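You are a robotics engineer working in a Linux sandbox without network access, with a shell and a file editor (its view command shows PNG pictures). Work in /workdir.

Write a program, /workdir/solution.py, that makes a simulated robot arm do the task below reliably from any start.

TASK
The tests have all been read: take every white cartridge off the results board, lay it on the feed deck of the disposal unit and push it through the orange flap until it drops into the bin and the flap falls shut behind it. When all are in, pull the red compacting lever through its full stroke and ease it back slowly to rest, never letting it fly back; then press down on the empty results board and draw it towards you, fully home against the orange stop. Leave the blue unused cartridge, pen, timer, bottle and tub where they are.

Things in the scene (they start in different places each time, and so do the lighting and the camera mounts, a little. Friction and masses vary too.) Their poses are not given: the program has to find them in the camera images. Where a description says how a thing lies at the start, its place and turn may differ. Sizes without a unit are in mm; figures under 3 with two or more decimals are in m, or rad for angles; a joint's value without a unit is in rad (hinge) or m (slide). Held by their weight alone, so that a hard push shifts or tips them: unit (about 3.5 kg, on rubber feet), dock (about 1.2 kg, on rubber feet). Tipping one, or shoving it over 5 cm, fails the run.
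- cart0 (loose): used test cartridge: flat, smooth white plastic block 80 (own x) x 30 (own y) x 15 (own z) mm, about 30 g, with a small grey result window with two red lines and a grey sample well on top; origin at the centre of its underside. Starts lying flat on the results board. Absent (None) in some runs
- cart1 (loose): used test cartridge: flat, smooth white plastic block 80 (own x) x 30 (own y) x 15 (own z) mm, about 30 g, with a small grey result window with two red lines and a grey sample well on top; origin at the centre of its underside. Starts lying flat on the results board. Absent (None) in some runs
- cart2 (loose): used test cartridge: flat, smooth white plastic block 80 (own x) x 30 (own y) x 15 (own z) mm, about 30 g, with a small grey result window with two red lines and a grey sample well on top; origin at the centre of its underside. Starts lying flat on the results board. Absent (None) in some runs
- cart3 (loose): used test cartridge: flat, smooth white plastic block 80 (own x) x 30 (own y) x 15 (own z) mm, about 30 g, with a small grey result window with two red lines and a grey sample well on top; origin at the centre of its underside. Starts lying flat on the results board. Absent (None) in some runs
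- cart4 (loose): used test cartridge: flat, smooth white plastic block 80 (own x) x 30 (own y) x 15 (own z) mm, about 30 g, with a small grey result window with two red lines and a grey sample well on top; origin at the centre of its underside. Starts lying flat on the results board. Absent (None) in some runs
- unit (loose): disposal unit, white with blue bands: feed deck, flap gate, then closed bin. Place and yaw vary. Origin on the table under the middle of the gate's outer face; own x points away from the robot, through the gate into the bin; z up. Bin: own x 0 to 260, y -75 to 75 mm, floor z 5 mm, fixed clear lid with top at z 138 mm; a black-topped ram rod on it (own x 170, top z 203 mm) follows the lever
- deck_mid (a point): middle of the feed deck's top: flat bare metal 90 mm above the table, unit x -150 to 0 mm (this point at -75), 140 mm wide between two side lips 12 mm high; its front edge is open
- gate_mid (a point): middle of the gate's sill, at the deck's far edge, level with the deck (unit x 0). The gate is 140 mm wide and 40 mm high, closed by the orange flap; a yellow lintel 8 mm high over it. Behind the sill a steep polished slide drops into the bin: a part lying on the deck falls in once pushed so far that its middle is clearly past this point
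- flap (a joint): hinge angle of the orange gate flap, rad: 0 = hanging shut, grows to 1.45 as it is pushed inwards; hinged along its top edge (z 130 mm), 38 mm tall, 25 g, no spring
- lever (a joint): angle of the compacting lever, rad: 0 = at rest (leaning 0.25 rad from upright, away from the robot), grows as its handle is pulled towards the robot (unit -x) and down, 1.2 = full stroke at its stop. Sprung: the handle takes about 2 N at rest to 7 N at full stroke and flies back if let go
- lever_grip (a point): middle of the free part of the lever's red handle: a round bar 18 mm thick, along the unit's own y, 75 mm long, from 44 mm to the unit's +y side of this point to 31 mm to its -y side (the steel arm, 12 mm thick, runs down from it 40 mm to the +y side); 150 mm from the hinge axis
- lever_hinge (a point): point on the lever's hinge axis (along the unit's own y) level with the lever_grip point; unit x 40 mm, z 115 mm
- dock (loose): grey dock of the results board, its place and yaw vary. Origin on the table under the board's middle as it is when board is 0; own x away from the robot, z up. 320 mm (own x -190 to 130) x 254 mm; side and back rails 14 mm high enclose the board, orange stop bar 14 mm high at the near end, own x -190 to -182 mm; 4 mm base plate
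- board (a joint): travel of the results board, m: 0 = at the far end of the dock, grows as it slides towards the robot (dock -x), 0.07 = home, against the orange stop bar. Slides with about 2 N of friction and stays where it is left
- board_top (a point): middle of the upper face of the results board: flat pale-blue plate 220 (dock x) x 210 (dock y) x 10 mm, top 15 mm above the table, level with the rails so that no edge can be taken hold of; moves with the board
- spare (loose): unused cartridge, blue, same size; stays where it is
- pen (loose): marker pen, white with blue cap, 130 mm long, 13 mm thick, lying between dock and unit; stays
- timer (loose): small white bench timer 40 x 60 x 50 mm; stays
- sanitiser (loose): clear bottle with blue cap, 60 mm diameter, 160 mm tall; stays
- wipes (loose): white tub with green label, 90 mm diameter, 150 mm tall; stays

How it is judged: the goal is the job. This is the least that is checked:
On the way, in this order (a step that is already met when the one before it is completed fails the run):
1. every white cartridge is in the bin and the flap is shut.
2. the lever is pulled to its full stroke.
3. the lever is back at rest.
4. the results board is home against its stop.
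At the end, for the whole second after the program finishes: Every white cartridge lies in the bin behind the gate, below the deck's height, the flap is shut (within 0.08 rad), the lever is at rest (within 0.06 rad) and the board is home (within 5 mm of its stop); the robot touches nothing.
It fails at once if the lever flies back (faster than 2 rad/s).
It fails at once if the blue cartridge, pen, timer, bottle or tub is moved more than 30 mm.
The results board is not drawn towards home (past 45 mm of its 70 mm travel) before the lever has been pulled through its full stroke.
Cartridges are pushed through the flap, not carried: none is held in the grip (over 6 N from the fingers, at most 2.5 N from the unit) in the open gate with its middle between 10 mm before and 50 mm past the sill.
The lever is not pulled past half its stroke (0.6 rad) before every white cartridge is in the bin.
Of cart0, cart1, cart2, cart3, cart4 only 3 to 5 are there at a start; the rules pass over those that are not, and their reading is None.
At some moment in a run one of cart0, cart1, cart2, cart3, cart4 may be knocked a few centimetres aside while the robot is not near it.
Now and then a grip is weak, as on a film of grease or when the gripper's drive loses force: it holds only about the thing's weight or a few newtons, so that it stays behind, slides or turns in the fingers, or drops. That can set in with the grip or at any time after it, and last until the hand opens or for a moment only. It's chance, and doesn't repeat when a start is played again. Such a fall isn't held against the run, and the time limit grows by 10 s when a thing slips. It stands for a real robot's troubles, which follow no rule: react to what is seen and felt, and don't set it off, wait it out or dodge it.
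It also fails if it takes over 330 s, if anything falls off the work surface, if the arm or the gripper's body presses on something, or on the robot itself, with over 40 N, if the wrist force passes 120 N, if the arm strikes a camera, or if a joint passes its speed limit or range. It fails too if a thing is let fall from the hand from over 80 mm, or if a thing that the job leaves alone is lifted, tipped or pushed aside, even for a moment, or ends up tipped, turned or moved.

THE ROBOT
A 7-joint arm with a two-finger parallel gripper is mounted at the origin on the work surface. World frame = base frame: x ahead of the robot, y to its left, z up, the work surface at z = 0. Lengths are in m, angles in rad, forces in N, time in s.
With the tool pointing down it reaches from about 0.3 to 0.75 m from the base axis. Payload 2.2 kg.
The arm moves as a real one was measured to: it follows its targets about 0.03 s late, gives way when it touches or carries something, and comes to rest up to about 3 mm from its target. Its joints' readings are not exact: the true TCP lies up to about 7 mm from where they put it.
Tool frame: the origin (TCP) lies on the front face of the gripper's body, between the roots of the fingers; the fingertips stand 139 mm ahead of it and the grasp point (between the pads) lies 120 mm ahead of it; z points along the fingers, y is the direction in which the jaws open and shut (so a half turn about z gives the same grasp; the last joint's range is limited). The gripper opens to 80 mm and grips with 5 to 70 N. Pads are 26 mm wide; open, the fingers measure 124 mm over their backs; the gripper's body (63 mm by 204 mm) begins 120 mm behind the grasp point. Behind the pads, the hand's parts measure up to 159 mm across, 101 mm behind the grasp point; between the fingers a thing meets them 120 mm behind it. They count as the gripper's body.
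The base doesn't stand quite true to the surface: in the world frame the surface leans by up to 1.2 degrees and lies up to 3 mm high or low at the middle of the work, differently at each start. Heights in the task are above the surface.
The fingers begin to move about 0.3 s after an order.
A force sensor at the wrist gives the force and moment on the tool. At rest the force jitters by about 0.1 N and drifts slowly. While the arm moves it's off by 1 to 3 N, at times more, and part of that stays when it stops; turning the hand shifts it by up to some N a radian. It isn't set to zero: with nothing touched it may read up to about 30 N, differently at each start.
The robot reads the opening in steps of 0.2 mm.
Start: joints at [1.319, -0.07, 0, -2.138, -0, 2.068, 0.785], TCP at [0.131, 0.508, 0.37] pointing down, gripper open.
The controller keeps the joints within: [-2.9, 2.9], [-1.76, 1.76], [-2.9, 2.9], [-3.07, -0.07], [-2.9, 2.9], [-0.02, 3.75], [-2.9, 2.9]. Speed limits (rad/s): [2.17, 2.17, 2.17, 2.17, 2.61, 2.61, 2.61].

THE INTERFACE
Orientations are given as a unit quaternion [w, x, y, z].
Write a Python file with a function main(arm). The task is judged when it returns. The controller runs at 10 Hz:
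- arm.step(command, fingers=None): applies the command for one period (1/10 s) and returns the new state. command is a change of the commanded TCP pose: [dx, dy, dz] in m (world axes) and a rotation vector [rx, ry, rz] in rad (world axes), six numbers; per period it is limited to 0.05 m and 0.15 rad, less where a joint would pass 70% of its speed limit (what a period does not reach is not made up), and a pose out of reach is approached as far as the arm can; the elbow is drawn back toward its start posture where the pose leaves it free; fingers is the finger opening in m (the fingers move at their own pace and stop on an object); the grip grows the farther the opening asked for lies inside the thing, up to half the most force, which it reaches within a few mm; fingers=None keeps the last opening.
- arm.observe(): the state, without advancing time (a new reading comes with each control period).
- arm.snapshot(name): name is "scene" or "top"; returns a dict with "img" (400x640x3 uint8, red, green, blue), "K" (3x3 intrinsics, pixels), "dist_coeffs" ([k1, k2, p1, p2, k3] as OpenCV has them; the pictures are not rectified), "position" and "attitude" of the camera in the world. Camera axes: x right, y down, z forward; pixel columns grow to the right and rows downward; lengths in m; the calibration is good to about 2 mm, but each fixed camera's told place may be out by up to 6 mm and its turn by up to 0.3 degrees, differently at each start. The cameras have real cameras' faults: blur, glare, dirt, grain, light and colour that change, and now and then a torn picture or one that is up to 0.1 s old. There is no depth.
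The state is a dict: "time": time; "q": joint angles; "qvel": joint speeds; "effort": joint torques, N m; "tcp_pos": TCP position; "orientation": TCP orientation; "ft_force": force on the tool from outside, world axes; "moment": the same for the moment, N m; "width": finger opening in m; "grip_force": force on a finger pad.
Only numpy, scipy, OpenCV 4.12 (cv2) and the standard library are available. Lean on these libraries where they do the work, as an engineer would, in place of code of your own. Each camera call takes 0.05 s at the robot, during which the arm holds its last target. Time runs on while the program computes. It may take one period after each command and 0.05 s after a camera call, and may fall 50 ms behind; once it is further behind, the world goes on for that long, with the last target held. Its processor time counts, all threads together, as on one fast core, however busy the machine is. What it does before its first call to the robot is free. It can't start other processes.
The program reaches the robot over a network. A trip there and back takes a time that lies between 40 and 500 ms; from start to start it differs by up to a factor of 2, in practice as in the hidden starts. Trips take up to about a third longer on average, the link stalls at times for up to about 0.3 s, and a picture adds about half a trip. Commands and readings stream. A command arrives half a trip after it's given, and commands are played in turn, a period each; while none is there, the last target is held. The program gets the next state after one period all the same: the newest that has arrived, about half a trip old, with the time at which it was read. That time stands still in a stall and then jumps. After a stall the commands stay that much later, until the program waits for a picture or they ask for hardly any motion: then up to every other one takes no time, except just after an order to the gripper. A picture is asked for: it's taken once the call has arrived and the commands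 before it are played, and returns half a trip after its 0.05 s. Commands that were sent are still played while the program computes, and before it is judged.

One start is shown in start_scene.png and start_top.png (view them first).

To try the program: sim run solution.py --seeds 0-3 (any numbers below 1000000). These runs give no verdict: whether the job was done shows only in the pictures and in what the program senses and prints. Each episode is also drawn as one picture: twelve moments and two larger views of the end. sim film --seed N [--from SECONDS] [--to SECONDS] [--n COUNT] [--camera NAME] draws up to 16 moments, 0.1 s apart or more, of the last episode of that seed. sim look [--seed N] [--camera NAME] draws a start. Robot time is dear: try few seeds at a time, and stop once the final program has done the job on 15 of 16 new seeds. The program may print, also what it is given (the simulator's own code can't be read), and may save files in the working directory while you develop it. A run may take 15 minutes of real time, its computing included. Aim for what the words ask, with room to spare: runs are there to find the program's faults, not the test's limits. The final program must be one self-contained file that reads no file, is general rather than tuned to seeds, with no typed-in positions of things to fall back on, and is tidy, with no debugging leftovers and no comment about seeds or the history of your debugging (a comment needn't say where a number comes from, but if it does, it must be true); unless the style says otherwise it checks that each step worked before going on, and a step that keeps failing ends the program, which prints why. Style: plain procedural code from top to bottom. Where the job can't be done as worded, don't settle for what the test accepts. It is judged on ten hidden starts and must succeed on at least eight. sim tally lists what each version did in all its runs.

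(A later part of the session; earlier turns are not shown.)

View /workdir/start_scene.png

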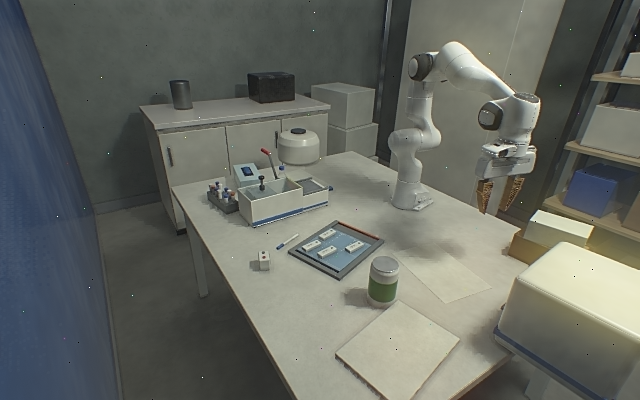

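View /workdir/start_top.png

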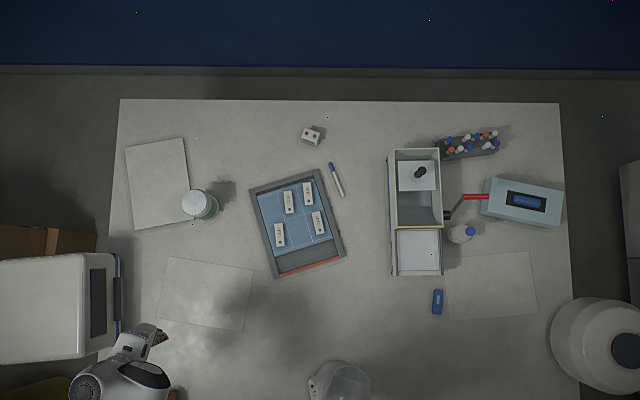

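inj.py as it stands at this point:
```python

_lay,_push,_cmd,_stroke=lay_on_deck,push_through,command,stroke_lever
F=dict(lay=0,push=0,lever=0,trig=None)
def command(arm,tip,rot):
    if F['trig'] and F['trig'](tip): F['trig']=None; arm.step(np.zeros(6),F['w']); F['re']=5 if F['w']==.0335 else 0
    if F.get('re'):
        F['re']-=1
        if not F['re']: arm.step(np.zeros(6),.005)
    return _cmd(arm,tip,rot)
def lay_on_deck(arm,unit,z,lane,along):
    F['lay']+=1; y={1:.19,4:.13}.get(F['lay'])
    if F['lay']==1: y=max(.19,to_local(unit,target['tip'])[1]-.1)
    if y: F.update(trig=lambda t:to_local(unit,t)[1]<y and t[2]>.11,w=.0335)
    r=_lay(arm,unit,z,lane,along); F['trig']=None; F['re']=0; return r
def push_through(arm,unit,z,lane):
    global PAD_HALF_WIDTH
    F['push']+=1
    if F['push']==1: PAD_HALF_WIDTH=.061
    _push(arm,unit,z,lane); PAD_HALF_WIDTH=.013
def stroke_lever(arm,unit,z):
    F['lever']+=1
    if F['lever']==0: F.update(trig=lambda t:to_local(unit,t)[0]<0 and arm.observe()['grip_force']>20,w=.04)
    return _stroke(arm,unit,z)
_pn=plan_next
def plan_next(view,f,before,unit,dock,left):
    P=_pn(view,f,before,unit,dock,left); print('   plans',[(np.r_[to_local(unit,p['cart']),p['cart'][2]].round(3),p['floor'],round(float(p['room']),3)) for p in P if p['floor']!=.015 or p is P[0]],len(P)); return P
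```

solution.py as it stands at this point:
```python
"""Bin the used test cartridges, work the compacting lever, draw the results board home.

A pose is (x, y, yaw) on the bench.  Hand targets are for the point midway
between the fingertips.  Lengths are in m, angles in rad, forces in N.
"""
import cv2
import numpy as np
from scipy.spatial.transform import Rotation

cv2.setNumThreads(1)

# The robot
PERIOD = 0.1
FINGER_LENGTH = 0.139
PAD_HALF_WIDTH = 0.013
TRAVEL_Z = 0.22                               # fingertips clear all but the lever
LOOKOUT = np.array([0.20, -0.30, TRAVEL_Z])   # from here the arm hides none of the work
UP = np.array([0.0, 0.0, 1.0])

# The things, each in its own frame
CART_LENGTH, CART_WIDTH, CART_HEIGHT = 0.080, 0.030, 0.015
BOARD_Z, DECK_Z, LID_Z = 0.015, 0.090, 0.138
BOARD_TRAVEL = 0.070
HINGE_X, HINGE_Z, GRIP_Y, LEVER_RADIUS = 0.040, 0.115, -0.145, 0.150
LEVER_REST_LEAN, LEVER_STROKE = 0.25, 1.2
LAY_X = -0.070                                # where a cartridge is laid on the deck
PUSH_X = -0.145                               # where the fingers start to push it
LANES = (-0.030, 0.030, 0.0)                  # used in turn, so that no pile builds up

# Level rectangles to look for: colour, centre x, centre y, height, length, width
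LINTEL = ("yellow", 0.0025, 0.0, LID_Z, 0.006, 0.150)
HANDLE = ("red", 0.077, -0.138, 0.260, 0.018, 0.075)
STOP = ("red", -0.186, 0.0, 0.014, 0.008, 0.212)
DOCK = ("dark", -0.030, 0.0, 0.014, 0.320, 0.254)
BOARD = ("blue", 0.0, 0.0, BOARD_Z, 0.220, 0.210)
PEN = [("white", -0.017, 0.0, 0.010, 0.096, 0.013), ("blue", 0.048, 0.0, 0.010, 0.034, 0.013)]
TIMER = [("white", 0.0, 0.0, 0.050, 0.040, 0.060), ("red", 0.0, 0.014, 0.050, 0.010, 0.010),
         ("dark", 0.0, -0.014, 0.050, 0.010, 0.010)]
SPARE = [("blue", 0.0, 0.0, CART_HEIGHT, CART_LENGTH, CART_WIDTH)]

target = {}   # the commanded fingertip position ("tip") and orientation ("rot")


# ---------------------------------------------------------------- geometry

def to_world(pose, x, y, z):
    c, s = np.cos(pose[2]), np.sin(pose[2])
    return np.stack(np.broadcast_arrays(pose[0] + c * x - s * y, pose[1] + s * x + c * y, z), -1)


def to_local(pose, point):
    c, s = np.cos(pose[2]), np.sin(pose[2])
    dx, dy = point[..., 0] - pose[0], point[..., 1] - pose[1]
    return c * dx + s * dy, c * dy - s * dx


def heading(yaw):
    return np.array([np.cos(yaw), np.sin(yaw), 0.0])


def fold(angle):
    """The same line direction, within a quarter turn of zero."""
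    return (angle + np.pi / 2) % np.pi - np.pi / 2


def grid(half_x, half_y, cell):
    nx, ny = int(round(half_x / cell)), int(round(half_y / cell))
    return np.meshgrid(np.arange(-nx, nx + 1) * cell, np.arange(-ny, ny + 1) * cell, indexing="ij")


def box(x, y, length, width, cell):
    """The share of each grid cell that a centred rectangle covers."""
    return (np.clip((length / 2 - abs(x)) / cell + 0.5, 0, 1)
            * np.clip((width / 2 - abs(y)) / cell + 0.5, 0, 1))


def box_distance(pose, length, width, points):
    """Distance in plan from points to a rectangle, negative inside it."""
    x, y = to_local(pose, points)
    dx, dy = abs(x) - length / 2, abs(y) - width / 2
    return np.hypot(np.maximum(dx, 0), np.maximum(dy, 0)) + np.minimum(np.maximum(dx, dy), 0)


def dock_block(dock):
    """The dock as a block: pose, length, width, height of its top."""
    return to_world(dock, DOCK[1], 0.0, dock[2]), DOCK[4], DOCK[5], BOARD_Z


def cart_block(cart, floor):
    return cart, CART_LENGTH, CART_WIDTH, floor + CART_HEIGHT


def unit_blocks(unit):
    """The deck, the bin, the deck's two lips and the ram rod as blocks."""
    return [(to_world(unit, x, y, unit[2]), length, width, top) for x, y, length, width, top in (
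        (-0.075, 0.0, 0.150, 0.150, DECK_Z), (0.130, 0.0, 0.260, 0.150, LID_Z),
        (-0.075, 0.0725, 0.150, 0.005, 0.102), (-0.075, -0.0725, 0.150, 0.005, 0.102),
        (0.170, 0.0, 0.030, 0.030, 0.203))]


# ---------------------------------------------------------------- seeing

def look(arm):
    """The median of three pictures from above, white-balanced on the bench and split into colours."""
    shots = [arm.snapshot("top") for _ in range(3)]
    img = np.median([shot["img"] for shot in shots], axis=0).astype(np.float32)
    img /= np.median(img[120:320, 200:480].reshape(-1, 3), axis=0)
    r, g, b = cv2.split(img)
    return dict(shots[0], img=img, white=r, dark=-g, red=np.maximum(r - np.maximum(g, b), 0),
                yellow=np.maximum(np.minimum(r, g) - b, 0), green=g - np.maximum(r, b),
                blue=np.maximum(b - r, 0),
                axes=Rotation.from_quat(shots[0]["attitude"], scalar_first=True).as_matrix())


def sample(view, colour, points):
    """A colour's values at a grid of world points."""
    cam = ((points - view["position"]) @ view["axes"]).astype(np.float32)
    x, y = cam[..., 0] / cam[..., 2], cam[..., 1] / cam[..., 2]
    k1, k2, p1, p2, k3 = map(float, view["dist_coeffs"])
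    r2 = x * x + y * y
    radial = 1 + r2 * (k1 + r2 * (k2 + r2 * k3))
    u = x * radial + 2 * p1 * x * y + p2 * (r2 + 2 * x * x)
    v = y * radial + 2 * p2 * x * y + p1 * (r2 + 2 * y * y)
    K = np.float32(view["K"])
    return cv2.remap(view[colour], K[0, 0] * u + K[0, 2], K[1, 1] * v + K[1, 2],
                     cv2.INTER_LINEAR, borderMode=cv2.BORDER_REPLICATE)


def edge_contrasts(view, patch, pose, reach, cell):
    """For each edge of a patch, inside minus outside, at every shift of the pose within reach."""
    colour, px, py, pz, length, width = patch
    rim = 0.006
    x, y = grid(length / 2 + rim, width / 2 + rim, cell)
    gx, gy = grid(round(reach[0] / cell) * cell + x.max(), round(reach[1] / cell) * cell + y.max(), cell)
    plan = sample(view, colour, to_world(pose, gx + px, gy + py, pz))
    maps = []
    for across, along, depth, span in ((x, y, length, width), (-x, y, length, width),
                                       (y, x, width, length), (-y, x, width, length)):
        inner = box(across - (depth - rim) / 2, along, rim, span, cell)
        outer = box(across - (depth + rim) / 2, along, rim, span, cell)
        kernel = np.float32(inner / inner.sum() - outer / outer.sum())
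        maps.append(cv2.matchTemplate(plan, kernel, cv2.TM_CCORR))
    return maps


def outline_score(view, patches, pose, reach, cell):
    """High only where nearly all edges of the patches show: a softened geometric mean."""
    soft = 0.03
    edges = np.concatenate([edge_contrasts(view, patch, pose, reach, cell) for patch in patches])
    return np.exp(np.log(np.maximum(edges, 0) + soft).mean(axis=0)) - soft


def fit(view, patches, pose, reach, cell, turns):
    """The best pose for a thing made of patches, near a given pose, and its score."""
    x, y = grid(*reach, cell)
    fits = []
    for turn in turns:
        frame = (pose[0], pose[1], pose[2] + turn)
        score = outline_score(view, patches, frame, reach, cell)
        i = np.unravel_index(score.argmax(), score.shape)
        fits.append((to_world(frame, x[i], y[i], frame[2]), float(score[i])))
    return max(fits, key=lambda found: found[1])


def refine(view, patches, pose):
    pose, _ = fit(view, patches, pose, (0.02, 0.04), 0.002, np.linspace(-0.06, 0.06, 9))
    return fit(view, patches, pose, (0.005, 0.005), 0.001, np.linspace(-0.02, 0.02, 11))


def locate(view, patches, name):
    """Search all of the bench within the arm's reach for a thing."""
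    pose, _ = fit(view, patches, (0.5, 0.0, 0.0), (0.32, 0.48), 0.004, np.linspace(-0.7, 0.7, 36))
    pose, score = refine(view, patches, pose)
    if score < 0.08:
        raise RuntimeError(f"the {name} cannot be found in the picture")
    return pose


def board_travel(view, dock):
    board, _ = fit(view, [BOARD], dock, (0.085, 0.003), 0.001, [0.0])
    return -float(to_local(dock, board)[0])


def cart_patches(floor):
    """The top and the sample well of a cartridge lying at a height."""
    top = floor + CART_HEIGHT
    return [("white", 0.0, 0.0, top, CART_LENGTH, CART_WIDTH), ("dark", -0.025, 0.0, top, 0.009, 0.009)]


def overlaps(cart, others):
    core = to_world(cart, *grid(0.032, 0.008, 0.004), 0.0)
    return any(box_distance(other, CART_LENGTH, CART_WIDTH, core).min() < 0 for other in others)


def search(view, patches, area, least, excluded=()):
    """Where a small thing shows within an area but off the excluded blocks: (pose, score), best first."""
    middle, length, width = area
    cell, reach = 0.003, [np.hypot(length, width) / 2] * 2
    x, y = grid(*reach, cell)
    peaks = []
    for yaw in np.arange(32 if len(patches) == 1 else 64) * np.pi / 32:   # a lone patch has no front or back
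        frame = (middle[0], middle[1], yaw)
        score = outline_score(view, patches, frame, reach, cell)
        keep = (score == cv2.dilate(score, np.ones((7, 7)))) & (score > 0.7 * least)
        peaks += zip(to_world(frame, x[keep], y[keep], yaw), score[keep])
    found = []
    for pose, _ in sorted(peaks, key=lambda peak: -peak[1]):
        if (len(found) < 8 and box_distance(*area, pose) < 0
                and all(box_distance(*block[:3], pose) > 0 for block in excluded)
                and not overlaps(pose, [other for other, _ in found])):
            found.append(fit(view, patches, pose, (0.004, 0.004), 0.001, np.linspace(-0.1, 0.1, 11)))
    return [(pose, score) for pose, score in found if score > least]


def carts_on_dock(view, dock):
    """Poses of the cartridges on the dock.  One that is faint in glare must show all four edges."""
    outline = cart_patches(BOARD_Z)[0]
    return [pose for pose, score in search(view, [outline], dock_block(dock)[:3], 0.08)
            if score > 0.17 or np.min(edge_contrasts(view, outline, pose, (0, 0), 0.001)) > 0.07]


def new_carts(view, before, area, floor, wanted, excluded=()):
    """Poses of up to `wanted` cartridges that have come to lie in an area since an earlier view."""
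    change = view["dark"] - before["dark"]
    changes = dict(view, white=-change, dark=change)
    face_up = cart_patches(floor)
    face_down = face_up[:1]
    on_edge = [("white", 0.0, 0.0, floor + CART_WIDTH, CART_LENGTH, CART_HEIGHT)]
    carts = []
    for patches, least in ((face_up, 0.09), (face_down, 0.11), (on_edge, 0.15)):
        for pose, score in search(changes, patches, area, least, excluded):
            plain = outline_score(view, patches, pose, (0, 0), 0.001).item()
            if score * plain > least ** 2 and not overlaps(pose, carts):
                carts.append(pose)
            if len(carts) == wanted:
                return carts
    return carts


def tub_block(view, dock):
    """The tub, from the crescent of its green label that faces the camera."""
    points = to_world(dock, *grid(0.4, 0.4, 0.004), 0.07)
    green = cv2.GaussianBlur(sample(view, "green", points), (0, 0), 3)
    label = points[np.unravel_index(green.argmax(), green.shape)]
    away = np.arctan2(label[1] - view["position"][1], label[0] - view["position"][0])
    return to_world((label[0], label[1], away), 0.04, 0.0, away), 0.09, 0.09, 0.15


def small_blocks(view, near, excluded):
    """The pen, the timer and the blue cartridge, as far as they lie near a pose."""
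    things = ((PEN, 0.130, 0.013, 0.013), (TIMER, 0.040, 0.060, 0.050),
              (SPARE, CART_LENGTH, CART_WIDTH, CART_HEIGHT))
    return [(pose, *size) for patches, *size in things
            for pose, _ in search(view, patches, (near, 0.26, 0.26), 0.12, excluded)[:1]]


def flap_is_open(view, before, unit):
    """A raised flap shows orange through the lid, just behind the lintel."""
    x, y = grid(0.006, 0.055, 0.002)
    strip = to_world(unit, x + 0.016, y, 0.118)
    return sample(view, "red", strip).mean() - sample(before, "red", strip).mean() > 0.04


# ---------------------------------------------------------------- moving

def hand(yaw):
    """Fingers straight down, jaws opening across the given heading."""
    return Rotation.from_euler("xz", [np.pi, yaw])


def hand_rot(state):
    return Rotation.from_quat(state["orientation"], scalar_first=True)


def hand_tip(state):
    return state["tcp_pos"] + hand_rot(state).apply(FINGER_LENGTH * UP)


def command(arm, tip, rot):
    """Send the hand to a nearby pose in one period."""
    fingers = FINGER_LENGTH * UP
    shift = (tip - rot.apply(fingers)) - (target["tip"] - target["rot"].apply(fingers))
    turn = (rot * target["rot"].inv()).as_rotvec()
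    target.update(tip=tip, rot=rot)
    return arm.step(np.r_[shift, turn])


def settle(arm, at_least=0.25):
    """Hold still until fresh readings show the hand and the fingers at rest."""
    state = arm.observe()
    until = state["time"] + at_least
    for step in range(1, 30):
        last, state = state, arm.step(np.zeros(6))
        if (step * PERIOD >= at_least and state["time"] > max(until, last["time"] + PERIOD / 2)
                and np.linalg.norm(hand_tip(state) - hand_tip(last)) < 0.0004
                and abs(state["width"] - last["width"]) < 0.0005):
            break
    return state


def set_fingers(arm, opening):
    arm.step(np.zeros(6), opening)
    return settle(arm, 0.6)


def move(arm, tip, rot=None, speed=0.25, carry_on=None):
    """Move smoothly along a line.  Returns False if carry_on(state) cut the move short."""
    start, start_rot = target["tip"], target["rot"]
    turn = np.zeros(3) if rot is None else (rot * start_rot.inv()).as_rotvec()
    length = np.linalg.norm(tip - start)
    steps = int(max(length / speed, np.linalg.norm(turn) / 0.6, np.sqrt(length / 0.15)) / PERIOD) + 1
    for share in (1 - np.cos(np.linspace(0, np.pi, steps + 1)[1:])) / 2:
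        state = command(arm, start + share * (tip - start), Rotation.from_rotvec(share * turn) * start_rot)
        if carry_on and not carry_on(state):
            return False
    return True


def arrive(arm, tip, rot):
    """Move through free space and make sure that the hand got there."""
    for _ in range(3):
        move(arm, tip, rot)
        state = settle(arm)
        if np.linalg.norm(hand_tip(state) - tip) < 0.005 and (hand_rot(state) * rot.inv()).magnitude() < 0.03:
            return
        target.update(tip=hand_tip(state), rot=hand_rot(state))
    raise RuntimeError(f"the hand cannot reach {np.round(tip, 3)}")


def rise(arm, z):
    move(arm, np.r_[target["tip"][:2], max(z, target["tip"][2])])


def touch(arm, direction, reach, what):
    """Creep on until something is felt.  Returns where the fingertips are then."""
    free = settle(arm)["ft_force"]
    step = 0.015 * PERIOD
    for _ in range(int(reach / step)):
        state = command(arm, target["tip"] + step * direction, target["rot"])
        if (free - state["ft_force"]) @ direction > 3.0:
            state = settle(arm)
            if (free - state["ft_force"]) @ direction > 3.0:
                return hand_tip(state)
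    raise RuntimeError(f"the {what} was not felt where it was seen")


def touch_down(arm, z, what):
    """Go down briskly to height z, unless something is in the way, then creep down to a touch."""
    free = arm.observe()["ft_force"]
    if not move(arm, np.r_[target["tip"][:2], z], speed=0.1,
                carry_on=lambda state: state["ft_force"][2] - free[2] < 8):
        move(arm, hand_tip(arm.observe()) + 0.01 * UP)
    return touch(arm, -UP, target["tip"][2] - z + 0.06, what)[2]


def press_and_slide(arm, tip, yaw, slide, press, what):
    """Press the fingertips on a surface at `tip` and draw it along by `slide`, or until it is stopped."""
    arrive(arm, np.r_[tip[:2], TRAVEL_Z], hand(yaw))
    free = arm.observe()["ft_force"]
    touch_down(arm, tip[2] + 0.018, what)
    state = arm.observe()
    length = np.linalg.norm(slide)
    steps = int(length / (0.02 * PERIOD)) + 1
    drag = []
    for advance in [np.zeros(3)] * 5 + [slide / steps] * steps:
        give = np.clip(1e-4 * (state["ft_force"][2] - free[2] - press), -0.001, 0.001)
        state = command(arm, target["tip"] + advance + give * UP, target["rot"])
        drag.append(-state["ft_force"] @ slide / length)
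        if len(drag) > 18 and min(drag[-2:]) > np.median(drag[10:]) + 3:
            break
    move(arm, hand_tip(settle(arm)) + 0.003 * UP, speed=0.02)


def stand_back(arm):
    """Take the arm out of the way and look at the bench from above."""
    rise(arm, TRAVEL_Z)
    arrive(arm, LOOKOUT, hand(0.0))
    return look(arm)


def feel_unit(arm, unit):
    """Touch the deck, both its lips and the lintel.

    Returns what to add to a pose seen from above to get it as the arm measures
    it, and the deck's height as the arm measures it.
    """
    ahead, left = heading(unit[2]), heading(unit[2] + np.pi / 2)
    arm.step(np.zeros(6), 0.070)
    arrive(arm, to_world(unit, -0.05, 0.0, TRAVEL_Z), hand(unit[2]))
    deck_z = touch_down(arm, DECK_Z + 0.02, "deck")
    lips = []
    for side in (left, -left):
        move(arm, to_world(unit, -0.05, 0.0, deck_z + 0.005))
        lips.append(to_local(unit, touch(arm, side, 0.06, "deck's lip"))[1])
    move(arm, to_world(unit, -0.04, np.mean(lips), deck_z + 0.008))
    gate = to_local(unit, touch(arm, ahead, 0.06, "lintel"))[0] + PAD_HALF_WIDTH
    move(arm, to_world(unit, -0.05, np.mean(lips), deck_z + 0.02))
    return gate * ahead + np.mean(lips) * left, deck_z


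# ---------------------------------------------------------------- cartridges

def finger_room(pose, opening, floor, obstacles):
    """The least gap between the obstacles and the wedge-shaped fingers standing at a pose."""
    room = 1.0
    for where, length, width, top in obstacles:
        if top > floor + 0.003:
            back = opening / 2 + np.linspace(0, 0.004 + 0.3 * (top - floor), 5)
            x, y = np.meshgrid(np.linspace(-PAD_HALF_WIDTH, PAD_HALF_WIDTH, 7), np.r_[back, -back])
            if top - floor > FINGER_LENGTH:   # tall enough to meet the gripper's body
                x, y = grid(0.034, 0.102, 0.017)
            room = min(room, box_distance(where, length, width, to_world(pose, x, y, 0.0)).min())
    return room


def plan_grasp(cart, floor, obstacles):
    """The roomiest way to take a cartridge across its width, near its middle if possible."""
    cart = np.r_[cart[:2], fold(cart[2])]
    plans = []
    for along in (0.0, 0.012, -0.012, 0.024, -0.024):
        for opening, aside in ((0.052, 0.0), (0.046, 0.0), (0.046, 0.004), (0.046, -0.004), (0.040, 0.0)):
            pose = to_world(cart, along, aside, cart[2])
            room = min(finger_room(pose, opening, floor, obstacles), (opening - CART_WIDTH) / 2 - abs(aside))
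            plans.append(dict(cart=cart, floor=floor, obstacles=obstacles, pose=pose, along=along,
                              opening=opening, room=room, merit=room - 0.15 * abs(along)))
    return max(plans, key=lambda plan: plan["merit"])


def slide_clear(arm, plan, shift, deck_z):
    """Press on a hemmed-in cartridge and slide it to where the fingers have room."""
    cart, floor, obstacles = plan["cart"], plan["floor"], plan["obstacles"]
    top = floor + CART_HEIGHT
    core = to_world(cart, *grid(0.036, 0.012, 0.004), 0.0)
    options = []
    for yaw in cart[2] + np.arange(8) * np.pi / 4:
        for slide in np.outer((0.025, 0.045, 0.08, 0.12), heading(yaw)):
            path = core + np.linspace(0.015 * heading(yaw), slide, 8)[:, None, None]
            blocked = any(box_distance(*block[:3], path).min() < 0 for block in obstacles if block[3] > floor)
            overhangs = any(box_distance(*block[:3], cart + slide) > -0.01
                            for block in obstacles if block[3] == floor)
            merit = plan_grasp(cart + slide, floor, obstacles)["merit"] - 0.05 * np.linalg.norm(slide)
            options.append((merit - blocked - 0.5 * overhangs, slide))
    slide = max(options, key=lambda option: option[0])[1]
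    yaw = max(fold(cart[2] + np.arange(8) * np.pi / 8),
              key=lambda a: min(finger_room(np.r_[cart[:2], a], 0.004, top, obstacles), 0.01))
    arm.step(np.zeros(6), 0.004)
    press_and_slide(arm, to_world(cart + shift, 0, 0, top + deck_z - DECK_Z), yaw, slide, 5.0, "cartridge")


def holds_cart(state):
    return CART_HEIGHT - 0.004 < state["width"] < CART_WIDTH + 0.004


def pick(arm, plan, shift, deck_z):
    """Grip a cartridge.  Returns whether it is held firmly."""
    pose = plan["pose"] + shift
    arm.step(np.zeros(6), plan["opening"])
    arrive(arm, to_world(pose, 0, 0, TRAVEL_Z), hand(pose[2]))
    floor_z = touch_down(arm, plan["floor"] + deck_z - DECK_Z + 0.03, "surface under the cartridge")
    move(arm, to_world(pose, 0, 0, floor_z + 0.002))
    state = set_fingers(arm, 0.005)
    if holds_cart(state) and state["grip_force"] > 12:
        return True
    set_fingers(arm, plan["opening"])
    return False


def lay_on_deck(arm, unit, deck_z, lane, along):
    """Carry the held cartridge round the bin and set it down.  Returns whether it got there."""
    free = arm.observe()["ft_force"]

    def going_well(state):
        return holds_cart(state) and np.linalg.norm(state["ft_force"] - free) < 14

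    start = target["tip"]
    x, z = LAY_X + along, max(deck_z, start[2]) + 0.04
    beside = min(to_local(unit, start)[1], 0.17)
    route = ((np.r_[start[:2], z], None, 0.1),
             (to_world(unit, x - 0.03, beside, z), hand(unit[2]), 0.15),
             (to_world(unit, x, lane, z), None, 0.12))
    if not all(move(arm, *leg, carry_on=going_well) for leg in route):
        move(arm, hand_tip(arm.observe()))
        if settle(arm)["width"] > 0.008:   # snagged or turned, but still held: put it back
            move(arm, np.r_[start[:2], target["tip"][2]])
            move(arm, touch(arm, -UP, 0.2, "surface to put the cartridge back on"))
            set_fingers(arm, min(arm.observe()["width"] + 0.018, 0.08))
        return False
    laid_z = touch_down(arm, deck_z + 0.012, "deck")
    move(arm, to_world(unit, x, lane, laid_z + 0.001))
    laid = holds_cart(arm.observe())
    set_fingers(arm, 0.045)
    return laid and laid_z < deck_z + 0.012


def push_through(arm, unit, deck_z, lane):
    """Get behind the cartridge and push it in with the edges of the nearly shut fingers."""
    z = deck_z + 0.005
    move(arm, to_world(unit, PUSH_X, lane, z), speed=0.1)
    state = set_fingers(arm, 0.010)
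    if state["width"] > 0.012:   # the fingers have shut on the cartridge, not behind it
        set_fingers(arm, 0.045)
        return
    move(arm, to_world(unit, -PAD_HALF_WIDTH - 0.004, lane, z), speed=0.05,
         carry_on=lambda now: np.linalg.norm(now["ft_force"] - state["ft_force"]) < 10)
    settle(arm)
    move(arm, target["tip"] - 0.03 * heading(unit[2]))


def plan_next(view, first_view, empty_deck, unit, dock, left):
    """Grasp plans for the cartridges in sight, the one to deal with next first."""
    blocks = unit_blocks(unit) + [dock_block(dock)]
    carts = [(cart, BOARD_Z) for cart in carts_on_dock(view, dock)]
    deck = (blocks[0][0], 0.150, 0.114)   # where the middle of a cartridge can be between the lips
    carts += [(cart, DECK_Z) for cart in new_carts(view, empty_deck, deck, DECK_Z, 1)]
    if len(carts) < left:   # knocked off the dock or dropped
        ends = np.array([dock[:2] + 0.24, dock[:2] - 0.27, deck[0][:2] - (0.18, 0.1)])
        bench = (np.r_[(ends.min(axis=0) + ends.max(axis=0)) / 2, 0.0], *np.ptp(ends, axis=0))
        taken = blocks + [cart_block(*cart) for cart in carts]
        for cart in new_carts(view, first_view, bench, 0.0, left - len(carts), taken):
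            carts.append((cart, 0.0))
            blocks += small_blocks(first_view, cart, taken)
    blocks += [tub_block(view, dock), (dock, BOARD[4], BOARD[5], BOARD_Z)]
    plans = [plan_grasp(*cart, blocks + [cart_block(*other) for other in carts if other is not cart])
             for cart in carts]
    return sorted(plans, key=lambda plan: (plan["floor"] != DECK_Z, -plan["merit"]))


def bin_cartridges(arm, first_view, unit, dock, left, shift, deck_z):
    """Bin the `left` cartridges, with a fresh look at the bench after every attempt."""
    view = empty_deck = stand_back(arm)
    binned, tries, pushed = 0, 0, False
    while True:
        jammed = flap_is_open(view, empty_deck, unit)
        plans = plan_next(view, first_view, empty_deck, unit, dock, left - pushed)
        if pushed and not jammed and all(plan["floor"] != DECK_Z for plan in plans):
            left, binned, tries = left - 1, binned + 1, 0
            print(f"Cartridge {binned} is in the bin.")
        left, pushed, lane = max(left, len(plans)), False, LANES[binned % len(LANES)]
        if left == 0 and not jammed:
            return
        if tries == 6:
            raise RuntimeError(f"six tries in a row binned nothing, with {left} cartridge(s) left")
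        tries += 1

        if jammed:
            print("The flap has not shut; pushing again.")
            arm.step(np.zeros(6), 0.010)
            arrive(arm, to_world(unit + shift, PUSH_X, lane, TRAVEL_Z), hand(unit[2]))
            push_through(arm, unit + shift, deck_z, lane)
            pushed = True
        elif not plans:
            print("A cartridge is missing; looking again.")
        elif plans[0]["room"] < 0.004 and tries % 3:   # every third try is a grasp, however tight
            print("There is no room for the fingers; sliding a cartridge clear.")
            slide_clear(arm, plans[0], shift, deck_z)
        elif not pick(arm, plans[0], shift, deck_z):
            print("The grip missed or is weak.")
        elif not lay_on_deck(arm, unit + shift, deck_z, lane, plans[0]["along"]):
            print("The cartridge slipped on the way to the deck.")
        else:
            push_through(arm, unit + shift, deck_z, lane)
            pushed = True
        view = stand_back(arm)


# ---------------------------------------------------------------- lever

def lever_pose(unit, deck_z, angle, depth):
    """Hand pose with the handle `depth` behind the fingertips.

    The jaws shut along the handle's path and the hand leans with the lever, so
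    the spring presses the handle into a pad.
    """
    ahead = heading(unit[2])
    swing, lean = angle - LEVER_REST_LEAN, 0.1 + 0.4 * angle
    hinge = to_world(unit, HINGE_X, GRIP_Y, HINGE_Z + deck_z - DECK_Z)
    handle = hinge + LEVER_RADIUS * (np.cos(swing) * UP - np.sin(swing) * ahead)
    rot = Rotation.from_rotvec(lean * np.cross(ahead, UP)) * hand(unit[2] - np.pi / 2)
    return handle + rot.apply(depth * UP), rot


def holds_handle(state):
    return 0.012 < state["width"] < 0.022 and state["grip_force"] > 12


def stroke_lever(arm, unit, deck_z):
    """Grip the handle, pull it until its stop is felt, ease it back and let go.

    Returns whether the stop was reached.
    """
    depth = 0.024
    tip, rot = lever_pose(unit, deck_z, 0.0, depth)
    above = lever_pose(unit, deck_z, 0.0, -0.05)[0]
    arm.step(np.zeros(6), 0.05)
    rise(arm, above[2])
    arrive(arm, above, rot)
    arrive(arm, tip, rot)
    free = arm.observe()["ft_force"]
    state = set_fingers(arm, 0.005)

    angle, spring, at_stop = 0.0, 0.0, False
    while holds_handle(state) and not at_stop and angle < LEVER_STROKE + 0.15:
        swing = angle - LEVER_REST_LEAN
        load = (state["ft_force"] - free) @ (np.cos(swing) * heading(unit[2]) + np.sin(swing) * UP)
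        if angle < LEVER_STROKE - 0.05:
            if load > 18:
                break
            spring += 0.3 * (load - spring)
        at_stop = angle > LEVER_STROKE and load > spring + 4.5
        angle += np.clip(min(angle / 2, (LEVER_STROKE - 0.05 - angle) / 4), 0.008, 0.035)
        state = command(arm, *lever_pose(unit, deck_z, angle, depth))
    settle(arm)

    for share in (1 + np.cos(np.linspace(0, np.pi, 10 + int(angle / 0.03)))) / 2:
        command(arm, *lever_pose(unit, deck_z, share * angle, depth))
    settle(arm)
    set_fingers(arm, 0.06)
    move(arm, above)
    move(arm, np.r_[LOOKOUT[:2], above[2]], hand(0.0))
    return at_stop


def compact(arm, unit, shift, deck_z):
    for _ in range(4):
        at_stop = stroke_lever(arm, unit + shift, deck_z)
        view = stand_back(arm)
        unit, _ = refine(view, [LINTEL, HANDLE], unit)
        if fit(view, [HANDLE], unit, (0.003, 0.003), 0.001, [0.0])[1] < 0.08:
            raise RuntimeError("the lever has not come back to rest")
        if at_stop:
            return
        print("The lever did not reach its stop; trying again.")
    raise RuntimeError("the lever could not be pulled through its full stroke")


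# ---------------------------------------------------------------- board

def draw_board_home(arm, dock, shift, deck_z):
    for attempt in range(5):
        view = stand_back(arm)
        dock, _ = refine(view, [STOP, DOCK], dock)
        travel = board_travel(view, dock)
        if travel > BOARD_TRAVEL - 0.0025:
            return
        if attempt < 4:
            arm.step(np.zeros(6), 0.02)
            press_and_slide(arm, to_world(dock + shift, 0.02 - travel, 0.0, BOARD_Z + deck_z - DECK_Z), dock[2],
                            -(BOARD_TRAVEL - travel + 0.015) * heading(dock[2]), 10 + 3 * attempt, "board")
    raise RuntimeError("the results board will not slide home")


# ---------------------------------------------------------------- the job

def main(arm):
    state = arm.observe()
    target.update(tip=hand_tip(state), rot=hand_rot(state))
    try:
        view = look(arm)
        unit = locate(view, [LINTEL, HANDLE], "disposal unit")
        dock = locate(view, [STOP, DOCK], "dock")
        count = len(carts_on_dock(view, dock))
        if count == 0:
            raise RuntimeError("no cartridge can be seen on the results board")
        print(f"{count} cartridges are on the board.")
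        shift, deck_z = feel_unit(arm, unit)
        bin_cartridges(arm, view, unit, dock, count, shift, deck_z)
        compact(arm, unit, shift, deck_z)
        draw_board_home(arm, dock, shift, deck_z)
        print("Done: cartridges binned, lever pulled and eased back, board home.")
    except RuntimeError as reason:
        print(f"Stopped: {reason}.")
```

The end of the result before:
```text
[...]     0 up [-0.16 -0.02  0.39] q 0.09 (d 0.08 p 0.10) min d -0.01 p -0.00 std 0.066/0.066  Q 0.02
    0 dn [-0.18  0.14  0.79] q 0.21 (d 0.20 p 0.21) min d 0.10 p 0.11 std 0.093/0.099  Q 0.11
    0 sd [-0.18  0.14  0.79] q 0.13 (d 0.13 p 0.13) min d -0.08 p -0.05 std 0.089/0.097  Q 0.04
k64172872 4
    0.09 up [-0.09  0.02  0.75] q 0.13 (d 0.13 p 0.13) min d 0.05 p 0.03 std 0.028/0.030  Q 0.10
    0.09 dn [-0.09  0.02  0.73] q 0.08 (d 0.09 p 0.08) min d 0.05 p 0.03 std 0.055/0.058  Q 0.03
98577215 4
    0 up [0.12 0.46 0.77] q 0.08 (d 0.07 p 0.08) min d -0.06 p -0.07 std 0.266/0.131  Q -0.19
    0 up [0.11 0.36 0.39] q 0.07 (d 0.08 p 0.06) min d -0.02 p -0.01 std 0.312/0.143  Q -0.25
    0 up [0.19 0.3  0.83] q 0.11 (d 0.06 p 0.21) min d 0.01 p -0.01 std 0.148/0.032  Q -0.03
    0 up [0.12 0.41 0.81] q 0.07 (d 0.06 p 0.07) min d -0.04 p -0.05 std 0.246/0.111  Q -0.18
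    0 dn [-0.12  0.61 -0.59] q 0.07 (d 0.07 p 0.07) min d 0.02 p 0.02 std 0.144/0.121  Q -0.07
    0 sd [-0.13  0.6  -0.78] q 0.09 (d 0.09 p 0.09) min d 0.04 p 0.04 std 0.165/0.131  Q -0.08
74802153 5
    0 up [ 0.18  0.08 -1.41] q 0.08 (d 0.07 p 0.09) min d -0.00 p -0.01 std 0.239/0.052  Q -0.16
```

```bash
cd /workdir; python3 - <<'E'
s=open('solution.py').read()
def rep(a,b):
    global s
    assert s.count(a)==1,a
    s=s.replace(a,b)
def between(a,b,new):
    global s
    i=s.index(a); j=s.index(b,i) if b else len(s)
    s=s[:i]+new+s[j:]
between('    for patches, least in ((face_up','            if len(carts) == wanted','''    for patches in (face_up, face_down, on_edge):
        for pose, _ in search(changes, patches, area, 0.08, excluded):
            # The whole outline and its weakest edge must show, in the change and in the picture itself.
            evidence = [outline_score(picture, patches, pose, (0, 0), 0.001).item()
                        + np.min(edge_contrasts(picture, patches[0], pose, (0, 0), 0.001))
                        for picture in (changes, view)]
            if np.mean(evidence) > 0.155 and min(evidence) > 0.1 and not overlaps(pose, carts):
                carts.append(pose)
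''')
between('    if len(carts) < left:','    blocks += [tub_block','''    if left and not carts:   # knocked off the dock or dropped
        ends = np.array([dock[:2] + 0.24, dock[:2] - 0.27, deck[0][:2] - (0.18, 0.1)])
        bench = (np.r_[(ends.min(axis=0) + ends.max(axis=0)) / 2, 0.0], *np.ptp(ends, axis=0))
        behind_unit = (to_world(unit, 0.075, -0.1, unit[2]), 0.45, 0.2)
        hidden = blocks + [behind_unit]
        for cart in new_carts(view, first_view, bench, 0.0, left, hidden):
            carts.append((cart, 0.0))
            blocks += small_blocks(first_view, cart, hidden)
''')
between('def slide_clear','def holds_cart','''def plan_nudge(cart, floor, obstacles):
    """How to push a hemmed-in cartridge free: the hand's pose at the start, and the push."""
    gap = 0.008
    core = to_world(cart, *grid(0.036, 0.012, 0.004), 0.0)
    options = []
    for quarter, half in enumerate([CART_LENGTH / 2, CART_WIDTH / 2] * 2):
        way = heading(cart[2] + quarter * np.pi / 2)
        for distance in (0.03, 0.05, 0.08, 0.12):
            path = core + np.outer(np.linspace(0.01, distance, 8), way)[:, None, None]
            passage = min(box_distance(*block[:3], path).min() for block in obstacles if block[3] > floor)
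            overhangs = any(box_distance(*block[:3], cart + distance * way) > -0.01
                            for block in obstacles if block[3] == floor)
            grasp = plan_grasp(cart + distance * way, floor, obstacles)["merit"]
            push = (distance + gap) * way
            for yaw in fold(cart[2] + np.array([0, np.pi / 2])):
                start = np.r_[cart[:2], yaw] - (half + PAD_HALF_WIDTH + gap) * way
                room = min(finger_room(start + share * push, PUSH_OPENING, floor, obstacles)
                           for share in (0, 0.5, 1))
                options.append((min(grasp, room, passage + 0.008) - 0.03 * distance - overhangs, start, push))
    return max(options, key=lambda option: option[0])[1:]


def nudge_free(arm, plan, shift, deck_z):
    """Feel for the cartridge's top, then go down beside it and push it to where there is room."""
    start, push = plan_nudge(plan["cart"], plan["floor"], plan["obstacles"])
    expected_z = plan["floor"] + CART_HEIGHT + deck_z - DECK_Z
    arm.step(np.zeros(6), PUSH_OPENING)
    arrive(arm, to_world(plan["cart"] + shift, 0, 0, TRAVEL_Z), hand(start[2]))
    unhindered = force_within(arm, 7)
    top_z = touch_down(arm, expected_z + 0.025, "cartridge")
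    rise(arm, top_z + 0.01)
    if abs(top_z - expected_z) < 0.025:
        low = to_world(start + shift, 0, 0, top_z - 0.010)
        for tip in (np.r_[low[:2], top_z + 0.01], low, low + push):
            if not move(arm, tip, speed=0.03, carry_on=unhindered):
                break
        move(arm, hand_tip(settle(arm)) - 0.005 * push / np.linalg.norm(push))


''')
rep('slide_clear(arm, plans[0]','nudge_free(arm, plans[0]'); rep('sliding a cartridge clear','pushing a cartridge free')
rep('LANES =','PUSH_OPENING = 0.010                          # two edges push straighter than one\nLANES =')
rep('set_fingers(arm, 0.010)','set_fingers(arm, PUSH_OPENING)'); rep('state["width"] > 0.012: ','state["width"] > PUSH_OPENING + 0.002: '); rep('arm.step(np.zeros(6), 0.010)','arm.step(np.zeros(6), PUSH_OPENING)')
rep(''', speed=0.05,
         carry_on=lambda now: np.linalg.norm(now["ft_force"] - state["ft_force"]) < 10)''',', speed=0.05, carry_on=force_within(arm, 10))')
rep('def arrive','''def force_within(arm, limit):
    """A test of whether the wrist force is still near what it is now."""
    free = arm.observe()["ft_force"]
    return lambda state: np.linalg.norm(state["ft_force"] - free) < limit


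def arrive''')
rep('''    free = arm.observe()["ft_force"]
    if not move(arm, np.r_[target["tip"][:2], z], speed=0.1,
                carry_on=lambda state: state["ft_force"][2] - free[2] < 8):''','''    if not move(arm, np.r_[target["tip"][:2], z], speed=0.1, carry_on=force_within(arm, 9)):''')
between('''    free = arm.observe()["ft_force"]

    def going_well''','    if not all(move(arm, *leg','''    unhindered = force_within(arm, 14)

    def going_well(state):
        return holds_cart(state) and unhindered(state)

    start = target["tip"]
    x, high = LAY_X + along, deck_z + 0.04
    if to_local(unit, start)[1] > 0.17:   # stay low as far as the deck, so that a fall is short
        low = start[2] + 0.04
        route = [(np.r_[start[:2], low], None, 0.05),
                 (to_world(unit, x - 0.03, 0.17, low), hand(unit[2]), 0.15),
                 (to_world(unit, x - 0.03, 0.15, high), None, 0.1)]
    else:
        route = [(np.r_[start[:2], high], None, 0.05),
                 (to_world(unit, x - 0.03, to_local(unit, start)[1], high), hand(unit[2]), 0.1)]
    route.append((to_world(unit, x, lane, high), None, 0.12))
''')
between('def press_and_slide','def stand_back','')
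between('def draw_board_home','# ---------------------------------------------------------------- the job','''def drag_board(arm, tip, yaw, distance, press):
    """Press the fingertips on the board at `tip` and draw it back by `distance`, or until it is stopped."""
    arm.step(np.zeros(6), 0.02)
    arrive(arm, np.r_[tip[:2], TRAVEL_Z], hand(yaw))
    free = arm.observe()["ft_force"]
    touch_down(arm, tip[2] + 0.018, "board")
    state = arm.observe()
    step, resistance = 0.02 * PERIOD, []
    for advance in [0.0] * 5 + [step] * int(distance / step):
        give = np.clip(1e-4 * (state["ft_force"][2] - free[2] - press), -0.001, 0.001)
        state = command(arm, target["tip"] - advance * heading(yaw) + give * UP, target["rot"])
        resistance.append(state["ft_force"] @ heading(yaw))
        if len(resistance) > 18 and min(resistance[-2:]) > np.median(resistance[10:]) + 3:
            break
    move(arm, hand_tip(settle(arm)) + 0.003 * UP, speed=0.02)


def draw_board_home(arm, dock, shift, deck_z):
    travel = board_travel(stand_back(arm), dock)
    for press in (12, 16, 20, 24):
        tip = to_world(dock + shift, 0.02 - travel, 0.0, BOARD_Z + deck_z - DECK_Z)
        drag_board(arm, tip, dock[2], BOARD_TRAVEL - travel + 0.016, press)
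        view = stand_back(arm)
        dock, _ = refine(view, [STOP, DOCK], dock)
        travel = board_travel(view, dock)
        if travel > BOARD_TRAVEL - 0.0025:
            return
        print("The board is not home yet.")
    raise RuntimeError("the results board will not slide home")


''')
open('solution.py','w').write(s)
s=open('inj.py').read()
rep('PAD_HALF_WIDTH=.061','PAD_HALF_WIDTH=.0575'); rep('{1:.19,4:.13}','{1:.13}')
rep("    if F['lay']==1: y=max(.19,to_local(unit,target['tip'])[1]-.1)\n","")
open('inj.py','w').write(s)
E
sed -i 's/slide_clear/nudge_free/' log.py
cat solution.py inj.py log.py > dev.py; time sim run dev.py --seeds 8,15,20
```

```text
seed 8: ran (197.43 s, 17.07 s of it while the program computed)
  peaks (forces smoothed over 0.04 s; joint_speed as a share of its limit): {'wrist_N': 12.12, 'joint_speed': 0.36}
  printed:
    4 cartridges are on the board.
    19.6 feel_unit (array([0.0015, 0.0077, 0.    ]), np.float64(0.09213706155458182)) 
       plans [(array([ 0.027,  0.249, -0.04 ]), 0.015, 0.011)] 4
    33.4 pick True along 0.00 open 0.052 room 0.0110
    38.6 lay_on_deck False 
    The cartridge slipped on the way to the deck.
       plans [(array([0.021, 0.179, 0.02 ]), 0.015, 0.011)] 3
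    51.7 pick True along 0.00 open 0.052 room 0.0110
    59.5 lay_on_deck True 
    63.9 push_through None 
       plans [(array([-0.034, -0.03 ,  0.   ]), 0.09, 0.008)] 3
    74.8 pick True along 0.00 open 0.046 room 0.0080
    79.3 lay_on_deck True 
    84.5 push_through None 
       plans [(array([-0.067,  0.24 , -0.02 ]), 0.015, -0.009)] 2
    Cartridge 1 is in the bin.
    There is no room for the fingers; pushing a cartridge free.
    102.2 nudge_free None 
       plans [(array([-0.017,  0.238, -0.02 ]), 0.015, 0.011)] 2
    116.3 pick True along 0.02 open 0.052 room 0.0110
    123.5 lay_on_deck True 
    129.3 push_through None 
       plans [(array([-0.058,  0.273, -0.02 ]), 0.015, 0.011)] 1
    Cartridge 2 is in the bin.
    141.9 pick True along 0.00 open 0.052 room 0.0110
    149.5 lay_on_deck True 
    155.0 push_through None 
       plans [(array([-0.077,  0.101, -0.156]), 0.0, -0.021)] 1
    Cartridge 3 is in the bin.
    There is no room for the fingers; pushing a cartridge free.
    174.9 nudge_free None 
       plans [] 0
    A cartridge is missing; looking again.
       plans [] 0
    A cartridge is missing; looking again.
       plans [] 0
    A cartridge is missing; looking again.
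       plans [] 0
    A cartridge is missing; looking again.
       plans [] 0
    A cartridge is missing; looking again.
       plans [] 0
    Stopped: six tries in a row binned nothing, with 1 cartridge(s) left.
    log 74802153
seed 15: ran (200.16 s, 7.43 s of it while the program computed)
  peaks (forces smoothed over 0.04 s; joint_speed as a share of its limit): {'wrist_N': 18.71, 'joint_speed': 0.49}
  printed:
    3 cartridges are on the board.
    19.8 feel_unit (array([-0.0001,  0.0019,  0.    ]), np.float64(0.08566975196103185)) 
       plans [(array([-0.07 ,  0.199, -0.156]), 0.015, 0.011)] 3
    31.1 pick True along 0.00 open 0.052 room 0.0110
    35.6 lay_on_deck False 
    The cartridge slipped on the way to the deck.
       plans [(array([ 0.033,  0.255, -0.236]), 0.015, 0.011)] 2
    47.4 pick True along 0.00 open 0.052 room 0.0110
    54.9 lay_on_deck True 
    59.3 push_through None 
       plans [(array([-0.033, -0.031, -0.078]), 0.09, 0.008)] 2
    70.0 pick True along 0.00 open 0.046 room 0.0080
    74.9 lay_on_deck True 
    80.1 push_through None 
       plans [(array([ 0.096,  0.156, -0.138]), 0.015, 0.011)] 1
    Cartridge 1 is in the bin.
    91.8 pick True along 0.00 open 0.052 room 0.0110
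    100.8 lay_on_deck True 
    106.1 push_through None 
       plans [(array([-0.092,  0.104,  0.06 ]), 0.0, -0.018)] 1
    Cartridge 2 is in the bin.
    There is no room for the fingers; pushing a cartridge free.
    125.7 nudge_free None 
       plans [(array([-0.17 ,  0.092,  0.058]), 0.0, 0.01)] 1
    140.2 pick True along -0.01 open 0.052 room 0.0097
    147.7 lay_on_deck True 
    152.8 push_through None 
       plans [] 0
    Cartridge 3 is in the bin.
    179.8 stroke_lever True 
    182.3 board_travel 0.0029999999999999814 
    198.8 board_travel 0.06899999999999995 
    Done: cartridges binned, lever pulled and eased back, board home.
    log 88787438
seed 20: ran (150.67 s, 15.46 s of it while the program computed)
  peaks (forces smoothed over 0.04 s; joint_speed as a share of its limit): {'wrist_N': 10.3, 'joint_speed': 0.39}
  printed:
    3 cartridges are on the board.
    19.2 feel_unit (array([-0.0005,  0.0091,  0.    ]), np.float64(0.09497767258582215)) 
       plans [(array([ 0.089,  0.251, -0.353]), 0.015, 0.011)] 3
    32.3 pick True along 0.00 open 0.052 room 0.0110
    38.1 lay_on_deck False 
    The cartridge slipped on the way to the deck.
       plans [(array([ 0.024,  0.414, -0.118]), 0.015, 0.011)] 2
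    50.7 pick True along 0.00 open 0.052 room 0.0110
    59.1 lay_on_deck True 
    63.4 push_through None 
       plans [(array([-0.031, -0.03 ,  0.   ]), 0.09, 0.008)] 2
    74.0 pick True along 0.00 open 0.046 room 0.0080
    78.8 lay_on_deck True 
    84.5 push_through None 
       plans [(array([-0.009,  0.281, -0.136]), 0.015, 0.011)] 1
    Cartridge 1 is in the bin.
    96.7 pick True along 0.00 open 0.052 room 0.0110
    103.9 lay_on_deck True 
    109.1 push_through None 
       plans [(array([-0.076,  0.102, -0.058]), 0.0, -0.024)] 1
    Cartridge 2 is in the bin.
    There is no room for the fingers; pushing a cartridge free.
    129.3 nudge_free None 
       plans [] 0
    A cartridge is missing; looking again.
       plans [] 0
    A cartridge is missing; looking again.
       plans [] 0
    A cartridge is missing; looking again.
       plans [] 0
    A cartridge is missing; looking again.
       plans [] 0
    A cartridge is missing; looking again.
       plans [] 0
    Stopped: six tries in a row binned nothing, with 1 cartridge(s) left.
    log 45739683
seed 8 drawn, picture: /workdir/pics/film_41_8.png
seed 15 drawn, picture: /workdir/pics/film_41_15.png
seed 20 drawn, picture: /workdir/pics/film_41_20.png
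3 run

real	5m18.669s
user	0m0.065s
sys	0m0.010s
```

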